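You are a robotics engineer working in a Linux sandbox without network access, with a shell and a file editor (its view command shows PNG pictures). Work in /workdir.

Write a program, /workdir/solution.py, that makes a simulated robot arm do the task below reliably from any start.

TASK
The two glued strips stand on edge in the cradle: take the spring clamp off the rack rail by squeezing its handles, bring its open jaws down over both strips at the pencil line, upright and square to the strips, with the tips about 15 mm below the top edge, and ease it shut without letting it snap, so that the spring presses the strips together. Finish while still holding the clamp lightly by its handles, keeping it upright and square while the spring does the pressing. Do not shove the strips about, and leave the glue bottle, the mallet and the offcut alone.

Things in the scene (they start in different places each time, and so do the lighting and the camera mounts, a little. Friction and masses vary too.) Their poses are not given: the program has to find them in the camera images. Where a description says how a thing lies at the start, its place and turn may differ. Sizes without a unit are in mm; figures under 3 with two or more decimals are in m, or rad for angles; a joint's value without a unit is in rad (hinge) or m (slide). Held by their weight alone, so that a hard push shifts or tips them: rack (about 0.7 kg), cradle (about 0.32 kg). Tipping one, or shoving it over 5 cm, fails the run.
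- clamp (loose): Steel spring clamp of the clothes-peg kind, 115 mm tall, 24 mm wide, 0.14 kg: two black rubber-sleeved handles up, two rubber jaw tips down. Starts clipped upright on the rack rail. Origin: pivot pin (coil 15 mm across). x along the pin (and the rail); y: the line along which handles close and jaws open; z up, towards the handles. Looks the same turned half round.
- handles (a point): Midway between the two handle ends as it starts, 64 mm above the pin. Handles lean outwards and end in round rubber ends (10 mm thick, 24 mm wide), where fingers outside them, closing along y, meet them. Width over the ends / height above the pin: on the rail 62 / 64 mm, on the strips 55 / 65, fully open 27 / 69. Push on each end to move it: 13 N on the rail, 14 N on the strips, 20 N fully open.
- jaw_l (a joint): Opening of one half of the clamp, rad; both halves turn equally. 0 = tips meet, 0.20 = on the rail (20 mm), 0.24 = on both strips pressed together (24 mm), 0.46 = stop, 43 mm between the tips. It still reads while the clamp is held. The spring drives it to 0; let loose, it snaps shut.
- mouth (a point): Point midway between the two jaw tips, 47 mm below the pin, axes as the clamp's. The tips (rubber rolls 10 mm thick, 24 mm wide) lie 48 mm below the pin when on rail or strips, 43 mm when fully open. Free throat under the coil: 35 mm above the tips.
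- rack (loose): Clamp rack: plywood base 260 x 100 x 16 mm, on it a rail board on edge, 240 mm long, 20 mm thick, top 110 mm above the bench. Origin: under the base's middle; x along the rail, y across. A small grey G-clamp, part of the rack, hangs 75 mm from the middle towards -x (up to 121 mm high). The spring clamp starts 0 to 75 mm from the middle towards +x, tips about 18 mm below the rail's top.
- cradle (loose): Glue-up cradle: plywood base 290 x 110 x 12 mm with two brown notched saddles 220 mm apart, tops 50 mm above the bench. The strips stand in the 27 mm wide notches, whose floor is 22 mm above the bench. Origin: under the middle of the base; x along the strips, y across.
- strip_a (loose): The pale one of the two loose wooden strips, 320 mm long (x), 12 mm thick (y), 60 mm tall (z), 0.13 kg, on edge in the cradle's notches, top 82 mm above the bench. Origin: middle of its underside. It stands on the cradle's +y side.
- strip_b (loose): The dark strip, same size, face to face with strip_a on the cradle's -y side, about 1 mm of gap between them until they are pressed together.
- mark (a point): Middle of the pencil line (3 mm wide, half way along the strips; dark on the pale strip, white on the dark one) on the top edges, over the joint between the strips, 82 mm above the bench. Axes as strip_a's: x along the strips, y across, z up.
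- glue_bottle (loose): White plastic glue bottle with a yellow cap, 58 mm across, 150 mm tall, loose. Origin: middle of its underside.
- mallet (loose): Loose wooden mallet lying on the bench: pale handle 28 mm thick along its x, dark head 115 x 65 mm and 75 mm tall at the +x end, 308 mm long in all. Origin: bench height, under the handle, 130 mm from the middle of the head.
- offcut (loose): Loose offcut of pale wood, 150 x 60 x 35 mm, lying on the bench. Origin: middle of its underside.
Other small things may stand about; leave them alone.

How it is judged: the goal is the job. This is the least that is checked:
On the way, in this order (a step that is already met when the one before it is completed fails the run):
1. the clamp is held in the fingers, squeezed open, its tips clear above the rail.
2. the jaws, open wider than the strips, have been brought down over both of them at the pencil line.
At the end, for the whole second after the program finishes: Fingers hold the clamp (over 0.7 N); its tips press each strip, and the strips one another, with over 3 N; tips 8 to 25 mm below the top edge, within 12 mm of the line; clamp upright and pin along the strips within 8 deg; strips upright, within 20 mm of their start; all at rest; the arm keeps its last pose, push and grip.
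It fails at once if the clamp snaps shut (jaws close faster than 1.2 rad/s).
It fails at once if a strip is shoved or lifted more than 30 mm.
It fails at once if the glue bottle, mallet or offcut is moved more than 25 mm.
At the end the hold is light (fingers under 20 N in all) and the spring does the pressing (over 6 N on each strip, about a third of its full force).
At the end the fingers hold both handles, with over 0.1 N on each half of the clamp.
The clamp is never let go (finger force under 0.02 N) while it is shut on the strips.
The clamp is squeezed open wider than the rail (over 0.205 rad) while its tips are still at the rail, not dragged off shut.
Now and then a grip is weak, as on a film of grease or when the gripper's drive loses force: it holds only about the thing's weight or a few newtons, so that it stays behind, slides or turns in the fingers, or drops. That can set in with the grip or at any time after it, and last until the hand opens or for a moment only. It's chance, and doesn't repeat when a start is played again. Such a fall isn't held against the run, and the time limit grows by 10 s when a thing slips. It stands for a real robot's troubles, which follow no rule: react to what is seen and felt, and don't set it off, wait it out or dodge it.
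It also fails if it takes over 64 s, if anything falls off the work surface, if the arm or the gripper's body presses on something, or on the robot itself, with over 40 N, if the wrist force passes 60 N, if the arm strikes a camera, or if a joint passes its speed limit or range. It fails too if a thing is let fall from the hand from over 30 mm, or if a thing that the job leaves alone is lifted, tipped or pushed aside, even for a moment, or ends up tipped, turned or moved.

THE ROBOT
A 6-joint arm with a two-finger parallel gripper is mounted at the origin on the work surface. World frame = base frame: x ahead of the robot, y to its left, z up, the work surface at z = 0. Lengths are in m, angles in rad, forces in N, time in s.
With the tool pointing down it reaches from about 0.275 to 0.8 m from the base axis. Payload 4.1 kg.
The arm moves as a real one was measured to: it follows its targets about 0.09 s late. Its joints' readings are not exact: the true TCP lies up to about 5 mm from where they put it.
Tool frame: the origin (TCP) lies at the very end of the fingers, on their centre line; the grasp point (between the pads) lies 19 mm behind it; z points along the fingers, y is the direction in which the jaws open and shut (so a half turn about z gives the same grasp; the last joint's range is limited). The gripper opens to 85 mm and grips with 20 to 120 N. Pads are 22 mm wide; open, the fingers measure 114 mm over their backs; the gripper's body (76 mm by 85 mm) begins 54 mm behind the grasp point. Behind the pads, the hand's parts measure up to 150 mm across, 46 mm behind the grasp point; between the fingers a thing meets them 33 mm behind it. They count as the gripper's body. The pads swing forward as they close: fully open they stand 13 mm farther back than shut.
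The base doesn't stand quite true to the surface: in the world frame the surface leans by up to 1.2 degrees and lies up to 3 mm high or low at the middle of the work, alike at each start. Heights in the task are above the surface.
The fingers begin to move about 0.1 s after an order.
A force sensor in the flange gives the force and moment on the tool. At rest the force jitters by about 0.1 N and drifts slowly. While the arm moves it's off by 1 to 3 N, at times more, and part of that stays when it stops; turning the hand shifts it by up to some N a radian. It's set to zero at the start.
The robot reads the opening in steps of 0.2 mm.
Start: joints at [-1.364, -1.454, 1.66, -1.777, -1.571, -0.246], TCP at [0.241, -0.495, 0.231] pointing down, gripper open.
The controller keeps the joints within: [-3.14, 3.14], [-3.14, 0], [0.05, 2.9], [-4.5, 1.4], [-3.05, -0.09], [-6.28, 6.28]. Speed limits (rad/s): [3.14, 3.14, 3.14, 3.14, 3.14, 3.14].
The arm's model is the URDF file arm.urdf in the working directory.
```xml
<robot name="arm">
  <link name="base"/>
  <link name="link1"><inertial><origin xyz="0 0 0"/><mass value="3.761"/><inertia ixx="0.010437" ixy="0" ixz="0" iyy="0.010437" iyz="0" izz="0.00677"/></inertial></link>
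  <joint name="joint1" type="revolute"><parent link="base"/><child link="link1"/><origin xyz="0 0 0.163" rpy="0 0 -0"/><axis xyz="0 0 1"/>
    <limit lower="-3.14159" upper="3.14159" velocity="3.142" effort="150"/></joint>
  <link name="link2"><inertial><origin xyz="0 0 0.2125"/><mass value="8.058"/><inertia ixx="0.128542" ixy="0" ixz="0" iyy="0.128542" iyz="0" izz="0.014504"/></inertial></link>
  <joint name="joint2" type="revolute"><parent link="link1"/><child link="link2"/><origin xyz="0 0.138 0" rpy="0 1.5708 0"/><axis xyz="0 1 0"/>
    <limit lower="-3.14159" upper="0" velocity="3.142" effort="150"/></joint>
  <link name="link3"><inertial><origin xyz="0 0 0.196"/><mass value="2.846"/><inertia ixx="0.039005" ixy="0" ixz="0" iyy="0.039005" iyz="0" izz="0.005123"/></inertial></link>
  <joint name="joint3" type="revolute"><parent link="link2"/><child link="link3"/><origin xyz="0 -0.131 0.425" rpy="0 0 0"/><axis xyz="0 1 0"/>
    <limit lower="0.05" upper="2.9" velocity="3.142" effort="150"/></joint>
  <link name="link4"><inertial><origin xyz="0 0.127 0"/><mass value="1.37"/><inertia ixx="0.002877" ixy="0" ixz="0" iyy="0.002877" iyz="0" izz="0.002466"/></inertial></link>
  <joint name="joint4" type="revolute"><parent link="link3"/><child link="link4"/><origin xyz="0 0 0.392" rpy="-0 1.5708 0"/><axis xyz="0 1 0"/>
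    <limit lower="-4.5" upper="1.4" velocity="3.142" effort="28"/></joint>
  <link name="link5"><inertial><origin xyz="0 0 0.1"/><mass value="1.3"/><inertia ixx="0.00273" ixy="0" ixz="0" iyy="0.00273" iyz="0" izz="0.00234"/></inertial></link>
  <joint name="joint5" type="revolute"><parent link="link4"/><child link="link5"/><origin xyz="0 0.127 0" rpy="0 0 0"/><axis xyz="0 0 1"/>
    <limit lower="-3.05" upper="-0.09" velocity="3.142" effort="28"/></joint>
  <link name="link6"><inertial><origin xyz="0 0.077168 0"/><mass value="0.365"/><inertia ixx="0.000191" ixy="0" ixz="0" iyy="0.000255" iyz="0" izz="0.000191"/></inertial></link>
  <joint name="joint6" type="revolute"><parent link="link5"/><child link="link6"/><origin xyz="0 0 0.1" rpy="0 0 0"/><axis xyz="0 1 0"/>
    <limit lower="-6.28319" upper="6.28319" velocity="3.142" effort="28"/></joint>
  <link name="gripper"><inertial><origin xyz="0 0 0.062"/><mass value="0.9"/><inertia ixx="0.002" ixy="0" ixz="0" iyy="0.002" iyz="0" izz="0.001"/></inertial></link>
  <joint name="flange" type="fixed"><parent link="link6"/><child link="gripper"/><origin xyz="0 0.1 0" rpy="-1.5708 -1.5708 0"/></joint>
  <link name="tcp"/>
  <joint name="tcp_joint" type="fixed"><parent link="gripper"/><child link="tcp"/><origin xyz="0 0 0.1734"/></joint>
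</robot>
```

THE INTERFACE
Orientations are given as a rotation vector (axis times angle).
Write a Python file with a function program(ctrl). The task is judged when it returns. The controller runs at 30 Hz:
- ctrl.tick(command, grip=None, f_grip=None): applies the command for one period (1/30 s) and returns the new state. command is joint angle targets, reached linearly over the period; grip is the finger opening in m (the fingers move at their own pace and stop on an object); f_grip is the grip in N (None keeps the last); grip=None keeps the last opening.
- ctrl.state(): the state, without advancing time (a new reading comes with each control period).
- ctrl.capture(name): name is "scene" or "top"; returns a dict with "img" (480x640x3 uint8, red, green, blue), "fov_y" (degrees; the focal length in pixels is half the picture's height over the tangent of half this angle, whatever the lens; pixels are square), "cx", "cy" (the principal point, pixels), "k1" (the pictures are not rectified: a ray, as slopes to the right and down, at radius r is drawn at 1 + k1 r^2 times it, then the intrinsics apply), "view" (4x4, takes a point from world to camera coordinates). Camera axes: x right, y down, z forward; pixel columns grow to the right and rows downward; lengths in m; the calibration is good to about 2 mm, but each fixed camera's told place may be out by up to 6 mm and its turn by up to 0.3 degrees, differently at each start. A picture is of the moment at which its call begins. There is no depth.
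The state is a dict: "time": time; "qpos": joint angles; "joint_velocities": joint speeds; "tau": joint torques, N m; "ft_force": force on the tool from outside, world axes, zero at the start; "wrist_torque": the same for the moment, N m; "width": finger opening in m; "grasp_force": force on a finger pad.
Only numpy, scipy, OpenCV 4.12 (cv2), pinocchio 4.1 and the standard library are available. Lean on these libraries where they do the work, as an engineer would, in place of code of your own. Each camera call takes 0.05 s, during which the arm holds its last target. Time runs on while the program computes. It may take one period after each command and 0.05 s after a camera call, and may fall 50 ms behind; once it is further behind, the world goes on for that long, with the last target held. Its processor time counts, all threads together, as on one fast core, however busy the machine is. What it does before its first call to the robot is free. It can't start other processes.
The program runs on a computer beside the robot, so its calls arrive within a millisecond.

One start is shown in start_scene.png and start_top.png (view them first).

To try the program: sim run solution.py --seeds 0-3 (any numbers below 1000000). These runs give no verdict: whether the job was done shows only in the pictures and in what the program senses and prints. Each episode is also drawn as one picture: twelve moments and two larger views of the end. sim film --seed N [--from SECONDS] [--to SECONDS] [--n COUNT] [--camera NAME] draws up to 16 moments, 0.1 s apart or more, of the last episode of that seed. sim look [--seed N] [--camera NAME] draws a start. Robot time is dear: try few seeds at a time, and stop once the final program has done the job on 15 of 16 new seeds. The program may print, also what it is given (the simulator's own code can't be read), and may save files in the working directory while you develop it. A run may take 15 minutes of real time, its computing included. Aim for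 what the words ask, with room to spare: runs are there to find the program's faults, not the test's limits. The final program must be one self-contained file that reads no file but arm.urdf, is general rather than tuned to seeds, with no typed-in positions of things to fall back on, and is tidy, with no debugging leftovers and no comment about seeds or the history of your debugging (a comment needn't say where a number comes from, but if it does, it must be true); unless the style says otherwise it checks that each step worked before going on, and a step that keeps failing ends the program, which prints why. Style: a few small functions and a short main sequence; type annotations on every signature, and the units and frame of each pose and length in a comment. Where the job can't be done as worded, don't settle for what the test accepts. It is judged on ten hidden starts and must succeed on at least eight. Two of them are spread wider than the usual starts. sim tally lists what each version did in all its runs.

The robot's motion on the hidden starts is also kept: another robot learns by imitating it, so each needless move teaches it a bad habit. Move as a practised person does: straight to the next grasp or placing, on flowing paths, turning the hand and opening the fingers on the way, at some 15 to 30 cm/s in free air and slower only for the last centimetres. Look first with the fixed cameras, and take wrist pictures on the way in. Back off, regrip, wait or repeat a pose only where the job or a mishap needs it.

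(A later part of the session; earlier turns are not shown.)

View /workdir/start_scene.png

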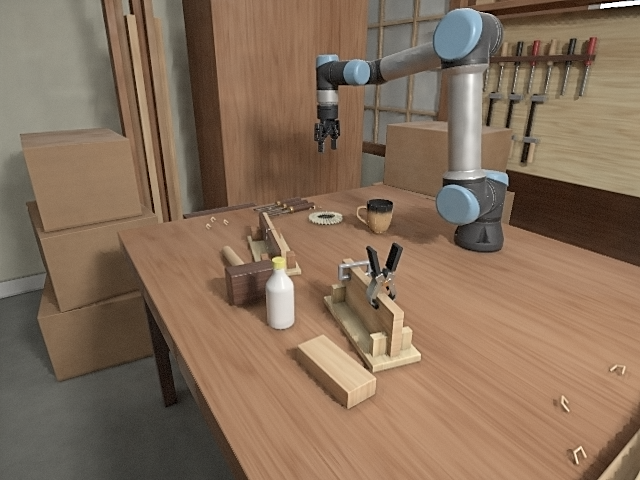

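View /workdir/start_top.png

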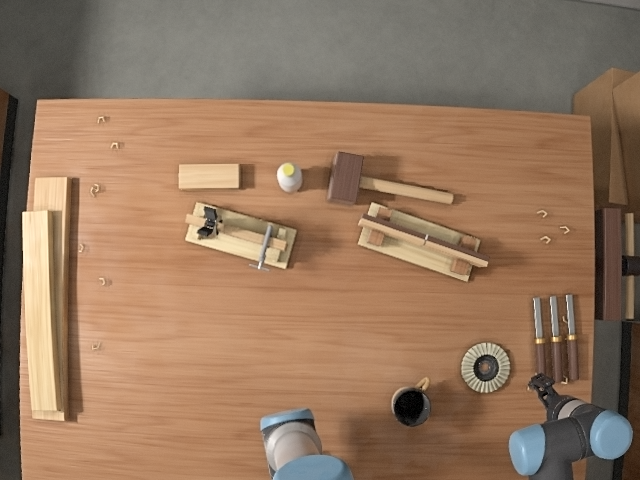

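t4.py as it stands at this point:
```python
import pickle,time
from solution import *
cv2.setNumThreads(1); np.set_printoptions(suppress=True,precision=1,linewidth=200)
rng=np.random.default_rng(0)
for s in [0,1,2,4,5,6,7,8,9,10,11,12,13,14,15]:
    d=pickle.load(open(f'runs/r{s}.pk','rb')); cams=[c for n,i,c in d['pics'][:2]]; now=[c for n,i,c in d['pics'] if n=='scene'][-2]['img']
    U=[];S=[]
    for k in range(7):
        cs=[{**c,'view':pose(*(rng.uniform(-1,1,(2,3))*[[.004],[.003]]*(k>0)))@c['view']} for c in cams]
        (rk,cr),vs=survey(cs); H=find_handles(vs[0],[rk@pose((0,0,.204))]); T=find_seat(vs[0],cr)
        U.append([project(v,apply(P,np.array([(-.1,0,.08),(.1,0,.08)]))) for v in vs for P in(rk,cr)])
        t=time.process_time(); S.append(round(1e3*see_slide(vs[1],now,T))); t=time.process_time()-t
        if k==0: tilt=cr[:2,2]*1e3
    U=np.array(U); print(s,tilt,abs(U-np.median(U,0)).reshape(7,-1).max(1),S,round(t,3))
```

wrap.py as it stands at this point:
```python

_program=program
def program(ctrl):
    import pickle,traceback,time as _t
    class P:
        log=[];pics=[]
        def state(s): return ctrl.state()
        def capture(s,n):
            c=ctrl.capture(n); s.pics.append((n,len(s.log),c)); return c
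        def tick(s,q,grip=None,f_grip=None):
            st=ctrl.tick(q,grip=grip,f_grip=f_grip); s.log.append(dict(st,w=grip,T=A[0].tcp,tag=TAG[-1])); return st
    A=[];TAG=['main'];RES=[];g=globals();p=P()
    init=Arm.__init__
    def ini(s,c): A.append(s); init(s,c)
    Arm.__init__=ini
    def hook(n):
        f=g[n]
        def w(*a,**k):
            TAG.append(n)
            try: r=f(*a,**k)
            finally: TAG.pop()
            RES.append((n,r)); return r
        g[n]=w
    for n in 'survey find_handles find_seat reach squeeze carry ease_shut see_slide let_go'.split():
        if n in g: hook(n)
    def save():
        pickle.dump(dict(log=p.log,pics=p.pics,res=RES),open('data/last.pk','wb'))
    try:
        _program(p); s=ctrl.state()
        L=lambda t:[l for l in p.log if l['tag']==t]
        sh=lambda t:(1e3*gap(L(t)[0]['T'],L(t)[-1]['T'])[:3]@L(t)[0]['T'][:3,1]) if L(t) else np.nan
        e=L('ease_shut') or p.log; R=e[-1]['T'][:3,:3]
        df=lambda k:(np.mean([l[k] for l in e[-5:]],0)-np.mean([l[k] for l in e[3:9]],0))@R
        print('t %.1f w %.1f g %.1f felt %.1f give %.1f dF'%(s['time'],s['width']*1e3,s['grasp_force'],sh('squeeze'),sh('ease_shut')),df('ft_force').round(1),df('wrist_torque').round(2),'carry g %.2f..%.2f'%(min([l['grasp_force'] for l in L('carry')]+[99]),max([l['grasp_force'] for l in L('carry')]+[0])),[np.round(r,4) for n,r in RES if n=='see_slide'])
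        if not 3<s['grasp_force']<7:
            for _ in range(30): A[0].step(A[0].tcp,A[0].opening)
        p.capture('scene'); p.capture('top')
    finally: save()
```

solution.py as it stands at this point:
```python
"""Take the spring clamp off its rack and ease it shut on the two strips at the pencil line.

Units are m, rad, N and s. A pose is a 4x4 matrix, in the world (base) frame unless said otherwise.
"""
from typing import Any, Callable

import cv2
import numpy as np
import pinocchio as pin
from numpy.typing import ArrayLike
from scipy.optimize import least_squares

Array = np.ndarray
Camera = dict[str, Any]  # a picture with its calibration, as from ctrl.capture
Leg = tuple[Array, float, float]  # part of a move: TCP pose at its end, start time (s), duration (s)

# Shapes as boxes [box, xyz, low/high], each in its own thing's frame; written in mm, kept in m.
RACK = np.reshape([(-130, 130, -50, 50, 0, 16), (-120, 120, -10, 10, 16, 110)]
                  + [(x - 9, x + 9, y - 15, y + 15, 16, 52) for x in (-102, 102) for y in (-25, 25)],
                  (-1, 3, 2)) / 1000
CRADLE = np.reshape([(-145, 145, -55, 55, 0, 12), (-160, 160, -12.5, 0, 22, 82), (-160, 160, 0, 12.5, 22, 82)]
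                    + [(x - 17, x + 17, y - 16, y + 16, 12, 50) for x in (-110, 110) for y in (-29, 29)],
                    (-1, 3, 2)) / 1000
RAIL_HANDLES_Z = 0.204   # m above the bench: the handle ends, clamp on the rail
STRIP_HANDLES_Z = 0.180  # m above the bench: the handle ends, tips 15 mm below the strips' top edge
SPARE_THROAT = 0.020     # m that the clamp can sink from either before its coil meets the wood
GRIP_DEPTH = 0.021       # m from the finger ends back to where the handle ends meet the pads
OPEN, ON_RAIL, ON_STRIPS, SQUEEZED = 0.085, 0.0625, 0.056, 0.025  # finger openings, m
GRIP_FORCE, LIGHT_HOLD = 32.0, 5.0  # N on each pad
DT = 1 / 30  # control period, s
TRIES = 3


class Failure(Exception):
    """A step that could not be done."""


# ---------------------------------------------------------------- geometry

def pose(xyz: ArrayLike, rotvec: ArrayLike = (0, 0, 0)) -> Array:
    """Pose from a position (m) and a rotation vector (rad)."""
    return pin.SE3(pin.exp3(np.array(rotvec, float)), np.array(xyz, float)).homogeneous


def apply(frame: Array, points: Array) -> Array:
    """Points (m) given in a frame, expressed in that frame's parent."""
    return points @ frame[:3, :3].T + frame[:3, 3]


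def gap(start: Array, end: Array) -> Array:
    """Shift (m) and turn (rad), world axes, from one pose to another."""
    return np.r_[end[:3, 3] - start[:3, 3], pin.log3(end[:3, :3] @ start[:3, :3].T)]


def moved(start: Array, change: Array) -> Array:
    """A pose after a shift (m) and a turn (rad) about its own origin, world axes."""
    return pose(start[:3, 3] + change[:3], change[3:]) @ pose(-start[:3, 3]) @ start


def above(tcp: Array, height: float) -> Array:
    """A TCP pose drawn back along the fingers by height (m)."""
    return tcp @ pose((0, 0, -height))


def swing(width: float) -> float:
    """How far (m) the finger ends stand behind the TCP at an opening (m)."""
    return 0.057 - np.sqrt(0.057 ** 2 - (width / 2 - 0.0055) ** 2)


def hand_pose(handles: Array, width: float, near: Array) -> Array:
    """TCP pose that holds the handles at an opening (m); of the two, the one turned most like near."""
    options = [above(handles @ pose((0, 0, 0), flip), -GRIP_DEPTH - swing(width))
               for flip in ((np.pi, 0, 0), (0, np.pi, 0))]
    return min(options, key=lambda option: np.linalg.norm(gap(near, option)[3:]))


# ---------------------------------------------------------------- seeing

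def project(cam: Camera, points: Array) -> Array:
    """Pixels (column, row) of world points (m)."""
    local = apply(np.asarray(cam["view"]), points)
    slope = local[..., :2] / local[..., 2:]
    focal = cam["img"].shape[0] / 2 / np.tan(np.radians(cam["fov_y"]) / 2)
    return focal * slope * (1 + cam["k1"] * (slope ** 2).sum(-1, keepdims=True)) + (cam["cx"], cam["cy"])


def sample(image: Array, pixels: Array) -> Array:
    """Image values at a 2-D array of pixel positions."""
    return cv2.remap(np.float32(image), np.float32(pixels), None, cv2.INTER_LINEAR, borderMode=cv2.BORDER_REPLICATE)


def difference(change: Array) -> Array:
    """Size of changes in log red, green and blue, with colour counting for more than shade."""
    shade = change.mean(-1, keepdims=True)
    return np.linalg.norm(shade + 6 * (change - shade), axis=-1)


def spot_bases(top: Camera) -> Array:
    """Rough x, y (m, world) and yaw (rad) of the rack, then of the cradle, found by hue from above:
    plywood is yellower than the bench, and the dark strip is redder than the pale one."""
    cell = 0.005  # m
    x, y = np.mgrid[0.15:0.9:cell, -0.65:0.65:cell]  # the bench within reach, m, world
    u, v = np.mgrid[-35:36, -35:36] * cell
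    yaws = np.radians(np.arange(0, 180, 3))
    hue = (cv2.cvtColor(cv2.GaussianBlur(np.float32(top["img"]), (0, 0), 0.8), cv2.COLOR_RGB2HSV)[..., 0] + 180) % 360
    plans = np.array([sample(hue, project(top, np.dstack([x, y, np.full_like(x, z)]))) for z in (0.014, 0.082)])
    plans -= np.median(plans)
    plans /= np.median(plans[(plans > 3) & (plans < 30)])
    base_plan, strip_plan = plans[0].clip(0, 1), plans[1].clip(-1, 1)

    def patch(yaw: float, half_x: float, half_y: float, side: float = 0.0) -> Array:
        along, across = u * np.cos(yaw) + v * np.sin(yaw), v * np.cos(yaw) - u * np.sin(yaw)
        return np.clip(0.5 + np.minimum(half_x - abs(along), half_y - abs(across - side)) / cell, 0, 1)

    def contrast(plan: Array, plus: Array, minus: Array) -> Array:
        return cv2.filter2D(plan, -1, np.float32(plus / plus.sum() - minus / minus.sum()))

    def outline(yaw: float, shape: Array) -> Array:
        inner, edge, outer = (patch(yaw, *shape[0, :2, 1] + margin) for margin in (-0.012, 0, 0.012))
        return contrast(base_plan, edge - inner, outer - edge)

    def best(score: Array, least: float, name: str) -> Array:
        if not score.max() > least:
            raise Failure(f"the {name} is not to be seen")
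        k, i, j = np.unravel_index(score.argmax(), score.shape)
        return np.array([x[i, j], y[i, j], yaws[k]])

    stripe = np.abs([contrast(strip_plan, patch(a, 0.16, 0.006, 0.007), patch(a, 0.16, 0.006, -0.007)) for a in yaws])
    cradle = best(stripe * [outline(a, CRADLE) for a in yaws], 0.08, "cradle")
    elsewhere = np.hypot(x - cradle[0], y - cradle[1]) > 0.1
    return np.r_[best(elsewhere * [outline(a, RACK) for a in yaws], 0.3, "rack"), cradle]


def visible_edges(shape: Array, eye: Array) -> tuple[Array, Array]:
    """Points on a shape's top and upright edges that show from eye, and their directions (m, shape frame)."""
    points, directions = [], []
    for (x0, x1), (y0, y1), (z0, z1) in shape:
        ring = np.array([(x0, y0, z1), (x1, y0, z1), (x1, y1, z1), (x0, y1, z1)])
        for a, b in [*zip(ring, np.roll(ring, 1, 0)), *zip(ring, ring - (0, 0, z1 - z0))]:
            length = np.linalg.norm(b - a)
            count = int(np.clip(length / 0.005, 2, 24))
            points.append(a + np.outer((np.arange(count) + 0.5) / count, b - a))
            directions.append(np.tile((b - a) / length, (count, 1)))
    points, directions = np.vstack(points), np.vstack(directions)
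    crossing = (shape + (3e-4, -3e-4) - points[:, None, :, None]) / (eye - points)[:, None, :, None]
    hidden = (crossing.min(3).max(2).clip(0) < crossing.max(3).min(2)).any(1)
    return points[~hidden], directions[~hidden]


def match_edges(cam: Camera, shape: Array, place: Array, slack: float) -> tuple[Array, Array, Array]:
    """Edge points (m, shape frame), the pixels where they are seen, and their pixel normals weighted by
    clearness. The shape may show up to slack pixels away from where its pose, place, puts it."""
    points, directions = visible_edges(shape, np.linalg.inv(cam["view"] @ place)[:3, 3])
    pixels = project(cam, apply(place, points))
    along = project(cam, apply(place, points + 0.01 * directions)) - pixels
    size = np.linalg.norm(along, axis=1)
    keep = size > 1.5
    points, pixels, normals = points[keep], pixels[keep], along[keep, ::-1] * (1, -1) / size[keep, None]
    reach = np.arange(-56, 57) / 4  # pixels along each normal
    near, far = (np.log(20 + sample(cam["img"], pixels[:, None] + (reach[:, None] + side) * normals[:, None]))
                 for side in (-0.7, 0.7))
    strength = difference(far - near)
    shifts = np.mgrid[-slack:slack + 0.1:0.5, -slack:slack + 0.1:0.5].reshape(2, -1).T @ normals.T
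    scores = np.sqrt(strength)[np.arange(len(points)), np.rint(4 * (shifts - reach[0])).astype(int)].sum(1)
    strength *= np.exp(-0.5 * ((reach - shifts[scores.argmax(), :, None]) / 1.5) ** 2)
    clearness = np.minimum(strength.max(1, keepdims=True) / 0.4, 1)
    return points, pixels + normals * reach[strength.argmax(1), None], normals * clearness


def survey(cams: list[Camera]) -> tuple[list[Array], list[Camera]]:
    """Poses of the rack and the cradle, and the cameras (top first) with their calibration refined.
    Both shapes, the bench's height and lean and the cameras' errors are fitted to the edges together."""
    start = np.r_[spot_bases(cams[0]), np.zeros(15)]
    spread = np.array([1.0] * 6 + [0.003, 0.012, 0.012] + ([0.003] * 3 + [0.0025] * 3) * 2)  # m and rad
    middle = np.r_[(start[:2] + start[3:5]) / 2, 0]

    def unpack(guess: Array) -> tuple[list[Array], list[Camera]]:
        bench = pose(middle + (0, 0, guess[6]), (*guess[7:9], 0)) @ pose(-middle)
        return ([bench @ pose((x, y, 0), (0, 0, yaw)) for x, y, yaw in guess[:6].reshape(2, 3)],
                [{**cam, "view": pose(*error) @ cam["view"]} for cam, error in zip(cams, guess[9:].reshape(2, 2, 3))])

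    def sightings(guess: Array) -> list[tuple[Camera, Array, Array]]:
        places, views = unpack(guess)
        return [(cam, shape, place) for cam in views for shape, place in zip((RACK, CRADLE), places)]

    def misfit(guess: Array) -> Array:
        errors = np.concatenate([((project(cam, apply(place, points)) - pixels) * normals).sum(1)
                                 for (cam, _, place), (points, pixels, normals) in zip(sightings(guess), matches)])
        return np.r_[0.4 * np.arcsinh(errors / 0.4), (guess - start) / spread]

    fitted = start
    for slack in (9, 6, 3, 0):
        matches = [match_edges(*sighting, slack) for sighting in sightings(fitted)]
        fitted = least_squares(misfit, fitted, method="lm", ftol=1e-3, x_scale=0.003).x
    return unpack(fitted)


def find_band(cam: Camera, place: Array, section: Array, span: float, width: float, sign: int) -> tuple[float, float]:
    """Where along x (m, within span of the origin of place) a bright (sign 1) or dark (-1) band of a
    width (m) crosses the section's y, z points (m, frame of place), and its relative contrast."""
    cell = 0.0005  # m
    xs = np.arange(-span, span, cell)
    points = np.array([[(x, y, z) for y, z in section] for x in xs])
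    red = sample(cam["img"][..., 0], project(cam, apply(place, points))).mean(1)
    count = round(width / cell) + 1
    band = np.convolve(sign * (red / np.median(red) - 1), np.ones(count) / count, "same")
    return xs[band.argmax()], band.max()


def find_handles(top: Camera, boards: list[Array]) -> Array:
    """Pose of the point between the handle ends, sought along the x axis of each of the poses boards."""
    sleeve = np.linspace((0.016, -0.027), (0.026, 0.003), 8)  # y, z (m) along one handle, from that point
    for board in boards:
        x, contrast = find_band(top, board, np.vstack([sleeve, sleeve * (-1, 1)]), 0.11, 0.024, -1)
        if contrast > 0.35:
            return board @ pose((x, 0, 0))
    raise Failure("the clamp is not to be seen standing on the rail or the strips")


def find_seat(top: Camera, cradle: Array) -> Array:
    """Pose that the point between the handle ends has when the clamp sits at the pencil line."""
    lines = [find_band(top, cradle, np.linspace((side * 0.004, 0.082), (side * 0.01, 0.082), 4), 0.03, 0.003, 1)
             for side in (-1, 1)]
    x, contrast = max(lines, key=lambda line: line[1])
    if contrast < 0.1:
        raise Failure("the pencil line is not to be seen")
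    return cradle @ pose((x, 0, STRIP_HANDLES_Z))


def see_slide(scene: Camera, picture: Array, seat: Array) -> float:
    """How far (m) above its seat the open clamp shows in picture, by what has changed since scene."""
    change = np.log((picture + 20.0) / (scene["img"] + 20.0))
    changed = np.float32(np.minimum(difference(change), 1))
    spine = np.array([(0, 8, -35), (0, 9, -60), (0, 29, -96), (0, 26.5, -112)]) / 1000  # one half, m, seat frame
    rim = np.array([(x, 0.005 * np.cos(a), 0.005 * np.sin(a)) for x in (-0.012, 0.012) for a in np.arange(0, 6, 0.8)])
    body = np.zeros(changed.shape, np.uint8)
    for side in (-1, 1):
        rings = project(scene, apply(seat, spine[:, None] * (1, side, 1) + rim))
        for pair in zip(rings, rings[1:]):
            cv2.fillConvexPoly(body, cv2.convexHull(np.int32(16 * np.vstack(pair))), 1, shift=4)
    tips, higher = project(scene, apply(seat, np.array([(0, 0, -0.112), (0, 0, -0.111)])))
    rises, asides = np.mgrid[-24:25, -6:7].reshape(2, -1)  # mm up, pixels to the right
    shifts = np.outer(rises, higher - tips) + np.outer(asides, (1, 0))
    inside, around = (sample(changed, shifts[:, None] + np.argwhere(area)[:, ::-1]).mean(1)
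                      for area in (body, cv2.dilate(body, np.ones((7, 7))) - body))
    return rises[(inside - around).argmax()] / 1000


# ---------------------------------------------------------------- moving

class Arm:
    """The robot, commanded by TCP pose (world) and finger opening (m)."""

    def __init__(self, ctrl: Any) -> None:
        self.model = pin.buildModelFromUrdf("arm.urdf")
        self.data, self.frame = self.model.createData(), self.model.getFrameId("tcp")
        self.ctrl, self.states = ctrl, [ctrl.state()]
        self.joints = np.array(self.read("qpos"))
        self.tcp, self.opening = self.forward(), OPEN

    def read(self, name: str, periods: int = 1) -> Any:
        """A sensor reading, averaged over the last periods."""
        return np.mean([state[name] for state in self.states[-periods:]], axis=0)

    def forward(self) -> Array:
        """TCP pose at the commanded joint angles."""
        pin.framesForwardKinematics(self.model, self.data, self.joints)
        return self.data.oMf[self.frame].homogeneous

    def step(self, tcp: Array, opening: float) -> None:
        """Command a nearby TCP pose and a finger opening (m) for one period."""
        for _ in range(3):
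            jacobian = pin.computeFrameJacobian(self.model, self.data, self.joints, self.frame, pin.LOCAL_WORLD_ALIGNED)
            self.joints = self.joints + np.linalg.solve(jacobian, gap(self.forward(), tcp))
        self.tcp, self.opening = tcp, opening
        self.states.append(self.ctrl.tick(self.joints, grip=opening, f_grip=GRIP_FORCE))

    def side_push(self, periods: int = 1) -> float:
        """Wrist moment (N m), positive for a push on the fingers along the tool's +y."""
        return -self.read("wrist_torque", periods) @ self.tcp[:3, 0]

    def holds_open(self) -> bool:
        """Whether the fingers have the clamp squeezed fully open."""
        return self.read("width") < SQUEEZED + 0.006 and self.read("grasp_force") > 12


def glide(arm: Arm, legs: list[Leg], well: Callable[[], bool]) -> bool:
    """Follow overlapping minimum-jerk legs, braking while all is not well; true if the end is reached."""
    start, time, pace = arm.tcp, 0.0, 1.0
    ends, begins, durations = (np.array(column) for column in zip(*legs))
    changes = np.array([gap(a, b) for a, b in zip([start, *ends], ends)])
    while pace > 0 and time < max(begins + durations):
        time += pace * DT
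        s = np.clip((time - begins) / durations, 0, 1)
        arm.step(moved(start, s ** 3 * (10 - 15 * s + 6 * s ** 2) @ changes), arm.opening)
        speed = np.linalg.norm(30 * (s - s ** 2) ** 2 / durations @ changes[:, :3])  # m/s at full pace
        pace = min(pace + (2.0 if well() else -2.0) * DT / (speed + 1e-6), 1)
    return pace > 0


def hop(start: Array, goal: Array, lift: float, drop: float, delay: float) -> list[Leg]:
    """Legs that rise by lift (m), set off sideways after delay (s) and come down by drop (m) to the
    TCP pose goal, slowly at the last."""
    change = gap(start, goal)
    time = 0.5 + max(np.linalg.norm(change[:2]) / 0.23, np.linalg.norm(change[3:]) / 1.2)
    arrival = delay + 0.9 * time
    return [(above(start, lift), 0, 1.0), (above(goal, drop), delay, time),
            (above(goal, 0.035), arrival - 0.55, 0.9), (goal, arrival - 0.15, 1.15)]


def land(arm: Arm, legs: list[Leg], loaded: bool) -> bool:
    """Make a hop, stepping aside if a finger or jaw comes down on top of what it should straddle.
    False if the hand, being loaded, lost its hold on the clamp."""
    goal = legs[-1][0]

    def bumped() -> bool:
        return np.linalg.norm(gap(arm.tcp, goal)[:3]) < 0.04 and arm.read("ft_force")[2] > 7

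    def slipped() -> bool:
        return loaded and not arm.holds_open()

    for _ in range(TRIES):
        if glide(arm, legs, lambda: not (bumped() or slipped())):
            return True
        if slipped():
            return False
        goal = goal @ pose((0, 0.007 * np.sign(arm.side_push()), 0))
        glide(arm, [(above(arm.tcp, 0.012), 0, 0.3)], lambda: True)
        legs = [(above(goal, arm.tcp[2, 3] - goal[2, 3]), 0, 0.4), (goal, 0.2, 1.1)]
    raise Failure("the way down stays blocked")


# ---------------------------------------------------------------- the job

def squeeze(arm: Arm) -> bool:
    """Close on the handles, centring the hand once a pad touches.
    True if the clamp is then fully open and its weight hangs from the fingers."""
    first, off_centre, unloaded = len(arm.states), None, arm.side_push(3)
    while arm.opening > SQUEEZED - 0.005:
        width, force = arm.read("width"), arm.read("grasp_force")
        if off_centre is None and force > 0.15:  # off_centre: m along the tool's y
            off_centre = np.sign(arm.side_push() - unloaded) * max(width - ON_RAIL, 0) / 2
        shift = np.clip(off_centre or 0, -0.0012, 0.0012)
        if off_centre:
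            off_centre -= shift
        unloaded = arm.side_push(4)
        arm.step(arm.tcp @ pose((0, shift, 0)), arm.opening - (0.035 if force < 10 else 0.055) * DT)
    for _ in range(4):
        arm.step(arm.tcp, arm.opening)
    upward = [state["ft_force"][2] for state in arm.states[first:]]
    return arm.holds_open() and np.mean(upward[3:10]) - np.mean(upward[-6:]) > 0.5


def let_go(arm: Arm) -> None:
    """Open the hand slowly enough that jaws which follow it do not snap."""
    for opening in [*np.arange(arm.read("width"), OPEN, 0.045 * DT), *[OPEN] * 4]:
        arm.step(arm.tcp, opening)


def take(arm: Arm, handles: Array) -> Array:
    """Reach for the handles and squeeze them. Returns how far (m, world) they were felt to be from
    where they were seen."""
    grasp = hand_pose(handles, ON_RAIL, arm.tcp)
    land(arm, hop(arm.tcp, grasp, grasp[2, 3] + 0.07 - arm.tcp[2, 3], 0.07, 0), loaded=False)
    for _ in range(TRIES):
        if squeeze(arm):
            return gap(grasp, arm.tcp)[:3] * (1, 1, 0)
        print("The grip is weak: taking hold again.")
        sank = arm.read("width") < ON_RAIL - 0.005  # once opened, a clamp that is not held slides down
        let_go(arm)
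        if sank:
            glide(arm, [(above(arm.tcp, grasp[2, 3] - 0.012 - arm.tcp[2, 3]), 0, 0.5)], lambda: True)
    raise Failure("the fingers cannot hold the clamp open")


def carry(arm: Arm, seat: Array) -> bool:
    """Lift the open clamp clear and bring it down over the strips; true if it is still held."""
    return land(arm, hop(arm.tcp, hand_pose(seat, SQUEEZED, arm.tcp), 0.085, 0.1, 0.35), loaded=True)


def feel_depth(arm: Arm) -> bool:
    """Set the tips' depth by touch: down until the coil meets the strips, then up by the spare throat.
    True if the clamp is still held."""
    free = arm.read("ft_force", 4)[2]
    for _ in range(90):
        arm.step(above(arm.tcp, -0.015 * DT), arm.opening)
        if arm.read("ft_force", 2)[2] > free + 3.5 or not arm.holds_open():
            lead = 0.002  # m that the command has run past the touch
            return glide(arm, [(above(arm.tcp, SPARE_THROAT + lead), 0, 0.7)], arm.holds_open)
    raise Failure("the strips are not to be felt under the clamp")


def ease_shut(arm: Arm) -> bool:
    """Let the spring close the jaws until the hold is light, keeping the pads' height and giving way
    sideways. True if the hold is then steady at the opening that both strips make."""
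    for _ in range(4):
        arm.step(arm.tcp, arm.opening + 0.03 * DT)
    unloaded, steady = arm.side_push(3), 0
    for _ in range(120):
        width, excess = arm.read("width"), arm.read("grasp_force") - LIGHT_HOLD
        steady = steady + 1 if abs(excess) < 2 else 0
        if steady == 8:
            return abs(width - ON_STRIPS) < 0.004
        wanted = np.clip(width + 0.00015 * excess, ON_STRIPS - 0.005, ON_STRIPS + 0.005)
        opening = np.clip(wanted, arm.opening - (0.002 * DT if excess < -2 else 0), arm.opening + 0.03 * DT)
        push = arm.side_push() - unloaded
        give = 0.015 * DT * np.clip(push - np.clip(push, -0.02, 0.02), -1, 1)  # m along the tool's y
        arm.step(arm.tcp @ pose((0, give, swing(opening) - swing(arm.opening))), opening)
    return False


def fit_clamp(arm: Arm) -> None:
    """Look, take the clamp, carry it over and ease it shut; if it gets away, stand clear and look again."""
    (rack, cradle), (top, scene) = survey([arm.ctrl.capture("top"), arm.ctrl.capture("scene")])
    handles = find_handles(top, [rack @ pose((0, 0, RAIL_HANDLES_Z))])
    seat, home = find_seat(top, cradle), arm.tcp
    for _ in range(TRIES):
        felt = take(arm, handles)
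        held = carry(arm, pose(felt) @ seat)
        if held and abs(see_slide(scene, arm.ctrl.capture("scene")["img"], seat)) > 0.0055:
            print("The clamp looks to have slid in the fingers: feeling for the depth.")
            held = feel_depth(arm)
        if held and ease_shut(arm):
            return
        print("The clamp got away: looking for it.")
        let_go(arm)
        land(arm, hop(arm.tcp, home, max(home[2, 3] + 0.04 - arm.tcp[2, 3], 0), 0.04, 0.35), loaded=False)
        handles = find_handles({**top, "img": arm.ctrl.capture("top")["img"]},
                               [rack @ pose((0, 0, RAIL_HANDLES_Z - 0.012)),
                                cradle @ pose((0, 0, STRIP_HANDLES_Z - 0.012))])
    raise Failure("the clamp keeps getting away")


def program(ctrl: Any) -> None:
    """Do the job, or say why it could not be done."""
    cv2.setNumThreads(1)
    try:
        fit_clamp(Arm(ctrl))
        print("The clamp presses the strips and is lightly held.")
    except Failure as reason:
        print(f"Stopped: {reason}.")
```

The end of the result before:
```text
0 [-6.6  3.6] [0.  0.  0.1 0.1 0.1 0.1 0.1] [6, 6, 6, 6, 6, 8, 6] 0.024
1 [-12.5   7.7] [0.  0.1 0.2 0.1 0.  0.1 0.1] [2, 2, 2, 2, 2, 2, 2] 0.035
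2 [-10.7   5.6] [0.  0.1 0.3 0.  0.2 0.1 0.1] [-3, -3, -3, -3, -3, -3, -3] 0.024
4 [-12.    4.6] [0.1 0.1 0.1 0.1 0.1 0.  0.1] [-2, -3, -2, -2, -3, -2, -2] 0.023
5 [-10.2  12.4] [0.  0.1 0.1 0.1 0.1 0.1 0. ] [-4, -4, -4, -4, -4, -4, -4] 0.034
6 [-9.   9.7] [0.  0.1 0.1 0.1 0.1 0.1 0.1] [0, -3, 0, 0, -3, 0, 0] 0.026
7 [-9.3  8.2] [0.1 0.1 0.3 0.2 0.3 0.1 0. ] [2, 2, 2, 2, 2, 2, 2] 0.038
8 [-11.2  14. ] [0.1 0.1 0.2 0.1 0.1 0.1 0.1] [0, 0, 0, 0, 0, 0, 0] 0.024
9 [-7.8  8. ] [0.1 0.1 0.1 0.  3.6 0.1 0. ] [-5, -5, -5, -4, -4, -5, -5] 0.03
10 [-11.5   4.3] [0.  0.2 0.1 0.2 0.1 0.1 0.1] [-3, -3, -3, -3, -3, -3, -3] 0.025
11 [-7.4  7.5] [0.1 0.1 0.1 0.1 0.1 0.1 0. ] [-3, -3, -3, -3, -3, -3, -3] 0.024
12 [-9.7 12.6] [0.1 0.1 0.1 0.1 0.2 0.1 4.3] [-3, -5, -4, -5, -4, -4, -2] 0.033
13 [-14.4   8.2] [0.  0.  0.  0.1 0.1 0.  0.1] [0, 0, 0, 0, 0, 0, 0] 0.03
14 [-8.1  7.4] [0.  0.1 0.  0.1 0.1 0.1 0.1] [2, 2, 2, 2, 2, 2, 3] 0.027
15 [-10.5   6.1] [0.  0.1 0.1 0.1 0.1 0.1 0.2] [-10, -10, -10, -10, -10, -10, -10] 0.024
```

```bash
cd /workdir; python3 - <<'E'
s=open('solution.py').read()
s=s.replace("for slack in (9, 6, 3, 0):","for slack in (9, 9, 4, 0):")
s=s.replace("""    scores = np.sqrt(strength)[np""","""    ridges = np.sqrt(strength) - cv2.blur(np.sqrt(strength), (17, 1))
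    scores = ridges[np""")
s=s.replace("""    changed = np.float32(np.minimum(difference(change), 1))
""","""    greyer = np.clip(1 + 20 * (change[..., 2] - change[..., 0]), 0, 1)  # shadows on wood turn redder instead
    changed = np.float32(greyer * np.minimum(difference(change), 1))
""")
s=s.replace('''Returns how far (m, world) they were felt to be from
    where they were seen."""''','''Returns how far (m, world) the hold is from where
    the handles were seen."""''')
s=s.replace("return gap(grasp, arm.tcp)[:3] * (1, 1, 0)","return gap(grasp, arm.tcp)[:3]")
s=s.replace('''    for _ in range(TRIES):
        felt = take(arm, handles)
        held = carry(arm, pose(felt) @ seat)
        if held and abs(see_slide(scene, arm.ctrl.capture("scene")["img"], seat)) > 0.0055:
            print("The clamp looks to have slid in the fingers: feeling for the depth.")
''','''    for attempt in range(TRIES):
        felt = take(arm, handles)
        retaken = attempt > 0 or felt[2] < -0.005
        held = carry(arm, pose(felt * (1, 1, 0)) @ seat)
        if held and (retaken or not -0.0065 < see_slide(scene, arm.ctrl.capture("scene")["img"], seat) < 0.0085):
            print("The clamp may have slid in the fingers: feeling for the depth.")
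''')
open('solution.py','w').write(s)
s=open('wrap.py').read()
s=s.replace("reach squeeze","take feel_depth squeeze")
open('wrap.py','w').write(s)
E
sed -i "s/'reach'/'take','main'/" show.py
OMP_NUM_THREADS=1 python3 t4.py
```

```text
0 [-5.3 11. ] [3.  0.  0.1 0.1 0.1 0.1 0.1] [0, 0, 0, 0, 0, 3, 0] 0.03
1 [-12.6 -16.2] [1.1 3.7 2.8 5.8 2.7 3.7 1. ] [-2, -8, 0, 6, 0, -8, -2] 0.039
2 [-10.5   5.7] [0.1 0.1 0.1 0.  0.1 0.1 0.1] [-3, -3, -3, -3, -3, -3, -3] 0.029
4 [-12.    4.6] [0.1 0.1 0.1 0.1 0.1 0.  0.1] [0, 0, 0, 0, 0, 0, 0] 0.029
5 [-10.5  12.5] [0.  0.1 0.1 0.1 0.1 0.1 0.1] [-2, -2, -2, -2, -2, -2, -2] 0.034
6 [-9.   9.7] [1.7 6.  6.  1.6 6.  8.5 1.7] [0, 0, 0, 0, 0, 0, 0] 0.026
7 [-9.1  8.1] [0.2 0.1 6.1 6.  0.1 0.1 6. ] [2, 2, -6, -6, 2, 2, -6] 0.036
8 [-11.   13.9] [0.1 0.1 0.2 0.1 0.2 0.2 0.1] [0, 0, 0, 0, 0, 0, 0] 0.028
9 [-8.3  7.5] [3.4 0.1 0.3 0.2 0.2 3.6 3.5] [2, 4, 4, 4, 4, 4, 2] 0.029
10 [-11.5   4.3] [0.  0.1 0.1 0.1 0.1 0.1 0.1] [-3, -3, -3, -3, -3, -3, -3] 0.026
11 [-7.4  7.5] [0.1 0.1 0.1 0.1 0.1 0.1 0. ] [0, 0, 0, 0, 0, 0, 0] 0.025
12 [-10.1  11.7] [4.1 0.2 6.4 0.1 0.  0.1 0.1] [-2, 0, -11, 0, 0, 0, 0] 0.032
13 [-14.4   8.2] [0.  0.  0.1 0.1 0.1 0.  0.1] [0, 0, 0, 0, 0, 0, 0] 0.029
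14 [-9.4  6.6] [0.3 0.1 4.7 0.1 0.1 0.1 4.5] [7, 5, -2, 5, 5, 5, 0] 0.029
15 [-10.5   6.1] [0.  0.1 0.  0.1 0.1 0.1 0.2] [0, 0, 1, 0, 0, 0, 1] 0.027
```

```bash
cd /workdir; cat > t5.py <<'E'
import pickle,sys
src=open('solution.py').read().replace("np.sqrt(strength) - cv2.blur(np.sqrt(strength), (17, 1))",sys.argv[1]).replace("(9, 9, 4, 0)",sys.argv[2]).replace("np.arange(-56, 57)","np.arange(-72, 73)")
exec(src); cv2.setNumThreads(1); rng=np.random.default_rng(1); bad=[]
for s in range(16):
    d=pickle.load(open(f'data/s{s}.pkl','rb')); U=[]
    for k in range(9):
        cs=[{**c,'view':pose(*(rng.uniform(-1,1,(2,3))*[[.004],[.003]]*(k>0)))@c['view']} for c in (d['top'],d['scene'])]
        P,vs=survey(cs); U.append([project(v,apply(p,np.array([(-.1,0,.08),(.1,0,.08)]))) for v in vs for p in P])
    U=np.array(U); bad.append(int((abs(U-np.median(U,0)).reshape(9,-1).max(1)>.7).sum()))
print(sys.argv[1:],sum(bad),bad)
E
export OMP_NUM_THREADS=1 OPENBLAS_NUM_THREADS=1
python3 t5.py "np.sqrt(strength)" "(12, 6, 3, 0)" &
python3 t5.py "cv2.blur(np.sqrt(strength),(9,1))" "(12, 6, 3, 0)" &
python3 t5.py "cv2.blur(np.sqrt(strength),(9,1))" "(12, 9, 6, 0)" &
python3 t5.py "cv2.blur(np.minimum(strength,.6),(9,1))" "(12, 6, 3, 0)" & wait
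```

```text
['cv2.blur(np.minimum(strength,.6),(9,1))', '(12, 6, 3, 0)'] 2 [0, 0, 0, 0, 0, 0, 0, 0, 0, 0, 0, 0, 2, 0, 0, 0]
['cv2.blur(np.sqrt(strength),(9,1))', '(12, 6, 3, 0)'] 1 [0, 0, 0, 0, 0, 0, 0, 0, 0, 0, 0, 0, 1, 0, 0, 0]
['np.sqrt(strength)', '(12, 6, 3, 0)'] 1 [0, 0, 0, 0, 0, 0, 0, 0, 0, 0, 0, 0, 1, 0, 0, 0]
['cv2.blur(np.sqrt(strength),(9,1))', '(12, 9, 6, 0)'] 1 [0, 0, 0, 0, 0, 0, 0, 0, 0, 0, 0, 0, 1, 0, 0, 0]
```

```bash
cd /workdir; python3 - <<'E'
s=open('solution.py').read()
s=s.replace("""    ridges = np.sqrt(strength) - cv2.blur(np.sqrt(strength), (17, 1))
    scores = ridges[np""","""    broad = cv2.blur(np.sqrt(strength), (9, 1))
    scores = broad[np""").replace("(9, 9, 4, 0)","(12, 6, 2, 0)").replace("np.arange(-56, 57)","np.arange(-72, 73)")
s=s.replace("        return np.r_[0.4 * np.arcsinh(errors / 0.4),","        usual = 0.4 + slack / 4  # pixels; larger errors count less and less\n        return np.r_[usual * np.arcsinh(errors / usual),")
open('solution.py','w').write(s)
E
export OMP_NUM_THREADS=1 OPENBLAS_NUM_THREADS=1
python3 t5.py a b & python3 t4.py; wait
python3 - <<'E'
# path shape, offline
import pickle
from solution import *
np.set_printoptions(suppress=True,precision=0,linewidth=200)
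class F:
    opening=0
    def __init__(s,T): s.tcp=T; s.L=[T]
    def step(s,T,w): s.tcp=T; s.L.append(T)
for sd in (9,15):
    d=pickle.load(open(f'runs/r{sd}.pk','rb')); r=dict(d['res']); T0=d['log'][0]['T']
    G=hand_pose(r['find_handles'],ON_RAIL,T0); P=hand_pose(r['find_seat'],SQUEEZED,G)
    for a,legs in((T0,hop(T0,G,G[2,3]+.07-T0[2,3],.07,0)),(G,hop(G,P,.085,.1,.35))):
        f=F(a); glide(f,legs,lambda:True); X=np.array(f.L)[:,:3,3]*1e3
        print('from',np.linalg.norm((X-X[0])[::5,:2],axis=1)); print('left',np.linalg.norm((X-X[-1])[::5,:2],axis=1)); print('z   ',(X-X[-1])[::5,2]); print('v   ',np.linalg.norm(np.diff(X,axis=0),axis=1)[::5]*30,'\n')
E
```

```text
0 [-7.8  3. ] [0.1 0.1 0.1 0.1 0.1 0.2 0.1] [0, 0, 0, 0, 0, 3, 3] 0.034
1 [-12.8   8.4] [0.1 0.1 0.2 0.1 0.  0.1 0.1] [2, 2, 2, 2, 2, 2, 2] 0.051
2 [-11.4   5.1] [0.1 0.1 0.2 0.1 0.1 0.1 0.1] [-3, -3, -3, -3, -3, -3, -3] 0.029
4 [-11.8   4.1] [0.  0.1 0.1 0.1 0.1 0.  0.1] [0, 0, 0, 0, 0, 0, 0] 0.029
5 [-10.1  12.6] [0.1 0.  0.1 0.1 0.1 0.1 0. ] [-2, -2, -2, -2, -2, -2, -2] 0.036
6 [-8.9  9.8] [0.  0.1 0.  0.1 0.1 0.1 0.1] [0, 0, 0, 0, 0, 0, 0] 0.029
7 [-8.9  9. ] [0.  0.  0.1 0.1 0.1 0.1 0.1] [4, 2, 2, 2, 4, 2, 2] 0.039
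8 [-11.9  14. ] [0.1 0.1 0.1 0.1 0.1 0.1 0.1] [0, 0, 0, 0, 0, 0, 0] 0.03
9 [-7.6  8.5] [0.1 0.1 0.1 0.1 0.1 0.1 0. ] [2, 2, 2, 2, 2, 2, 2] 0.033
10 [-11.1   4.4] [0.1 0.1 0.1 0.1 0.1 0.1 0.1] [-3, -3, -3, -3, -4, -3, -3] 0.028
11 [-7.3  7.2] [0.1 0.1 0.1 0.1 0.1 0.  0.1] [0, 0, -3, 0, 0, 0, 0] 0.031
12 [-8.8 14.4] [0.1 0.1 0.1 0.1 0.1 0.1 0.1] [-2, -2, -2, -2, -2, -2, -2] 0.036
13 [-14.2   8.9] [0.1 0.  0.1 0.1 0.1 0.1 0.1] [0, 0, 0, 0, 0, 0, 0] 0.034
14 [-5.9  8.1] [0.1 0.1 0.1 0.1 0.1 0.2 0.1] [5, 5, 5, 5, 5, 5, 5] 0.038
15 [-9.9  6.6] [0.1 0.1 0.  0.1 0.1 0.  0.2] [0, 0, 0, 0, 0, 0, 0] 0.028
['a', 'b'] 1 [0, 0, 0, 0, 0, 0, 0, 0, 0, 0, 0, 0, 1, 0, 0, 0]
from [  0.   1.   7.  22.  47.  83. 128. 180. 238. 297. 354. 407. 453. 490. 516. 532. 538. 540. 540. 540. 540. 540.]
left [540. 539. 533. 518. 493. 457. 412. 360. 302. 243. 185. 132.  87.  50.  24.   8.   1.   0.   0.   0.   0.   0.]
z    [54. 54. 57. 62. 67. 69. 70. 70. 70. 70. 70. 70. 70. 69. 61. 50. 37. 26. 17.  8.  2.  0.]
v    [  0.  23.  71. 129. 190. 249. 300. 335. 353. 352. 332. 294. 243. 184. 135.  98.  74.  56.  57.  45.  21.   1.] 

from [  0.   0.   0.   2.  12.  36.  73. 120. 173. 223. 266. 296. 312. 316. 317. 317. 317. 316. 316.]
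left [316. 316. 316. 315. 305. 281. 244. 196. 144.  93.  51.  21.   4.   0.   0.   0.   0.   0.   0.]
z    [ 19.  22.  37.  61.  86. 101. 103. 102. 102. 101.  97.  81.  59.  38.  25.  15.   7.   1.   0.]
v    [  1.  57. 132. 162. 160. 197. 266. 308. 314. 280. 223. 181. 146. 100.  56.  56.  42.  17.   0.] 

from [  0.   0.   3.  11.  24.  43.  70. 104. 145. 192. 245. 303. 364. 427. 491. 554. 615. 673. 727. 775. 816. 851. 878. 898. 912. 920. 923. 923. 923. 923. 923.]
left [923. 923. 920. 913. 900. 880. 853. 819. 778. 731. 678. 620. 559. 496. 432. 369. 308. 250. 196. 149. 107.  72.  45.  25.  11.   4.   1.   0.   0.   0.   0.]
z    [57. 58. 60. 64. 67. 70. 70. 70. 70. 70. 70. 70. 70. 70. 70. 70. 70. 70. 70. 70. 70. 70. 69. 61. 50. 37. 26. 17.  8.  2.  0.]
v    [  0.  13.  37.  68. 103. 144. 187. 230. 270. 305. 336. 359. 375. 383. 382. 373. 357. 332. 302. 265. 225. 182. 141. 116.  97.  77.  56.  57.  45.  21.   1.] 

from [  0.   0.   0.   0.   4.  14.  32.  59.  95. 139. 190. 247. 307. 369. 429. 487. 540. 585. 623. 652. 672. 684. 690. 691. 691. 691. 691. 691.]
left [691. 691. 691. 691. 687. 677. 659. 632. 596. 552. 500. 444. 384. 322. 261. 204. 151. 105.  68.  39.  18.   6.   1.   0.   0.   0.   0.   0.]
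z    [ 14.  17.  32.  56.  81.  96.  99.  99.  99.  99.  99.  99.  99.  99. 100. 100. 100. 100. 100.  94.  77.  54.  35.  23.  13.   5.   1.   0.]
v    [  1.  57. 132. 159. 127.  98. 140. 194. 246. 292. 329. 355. 368. 368. 355. 329. 293. 247. 196. 162. 160. 140.  90.  55.  54.  37.  12.   0.]
```

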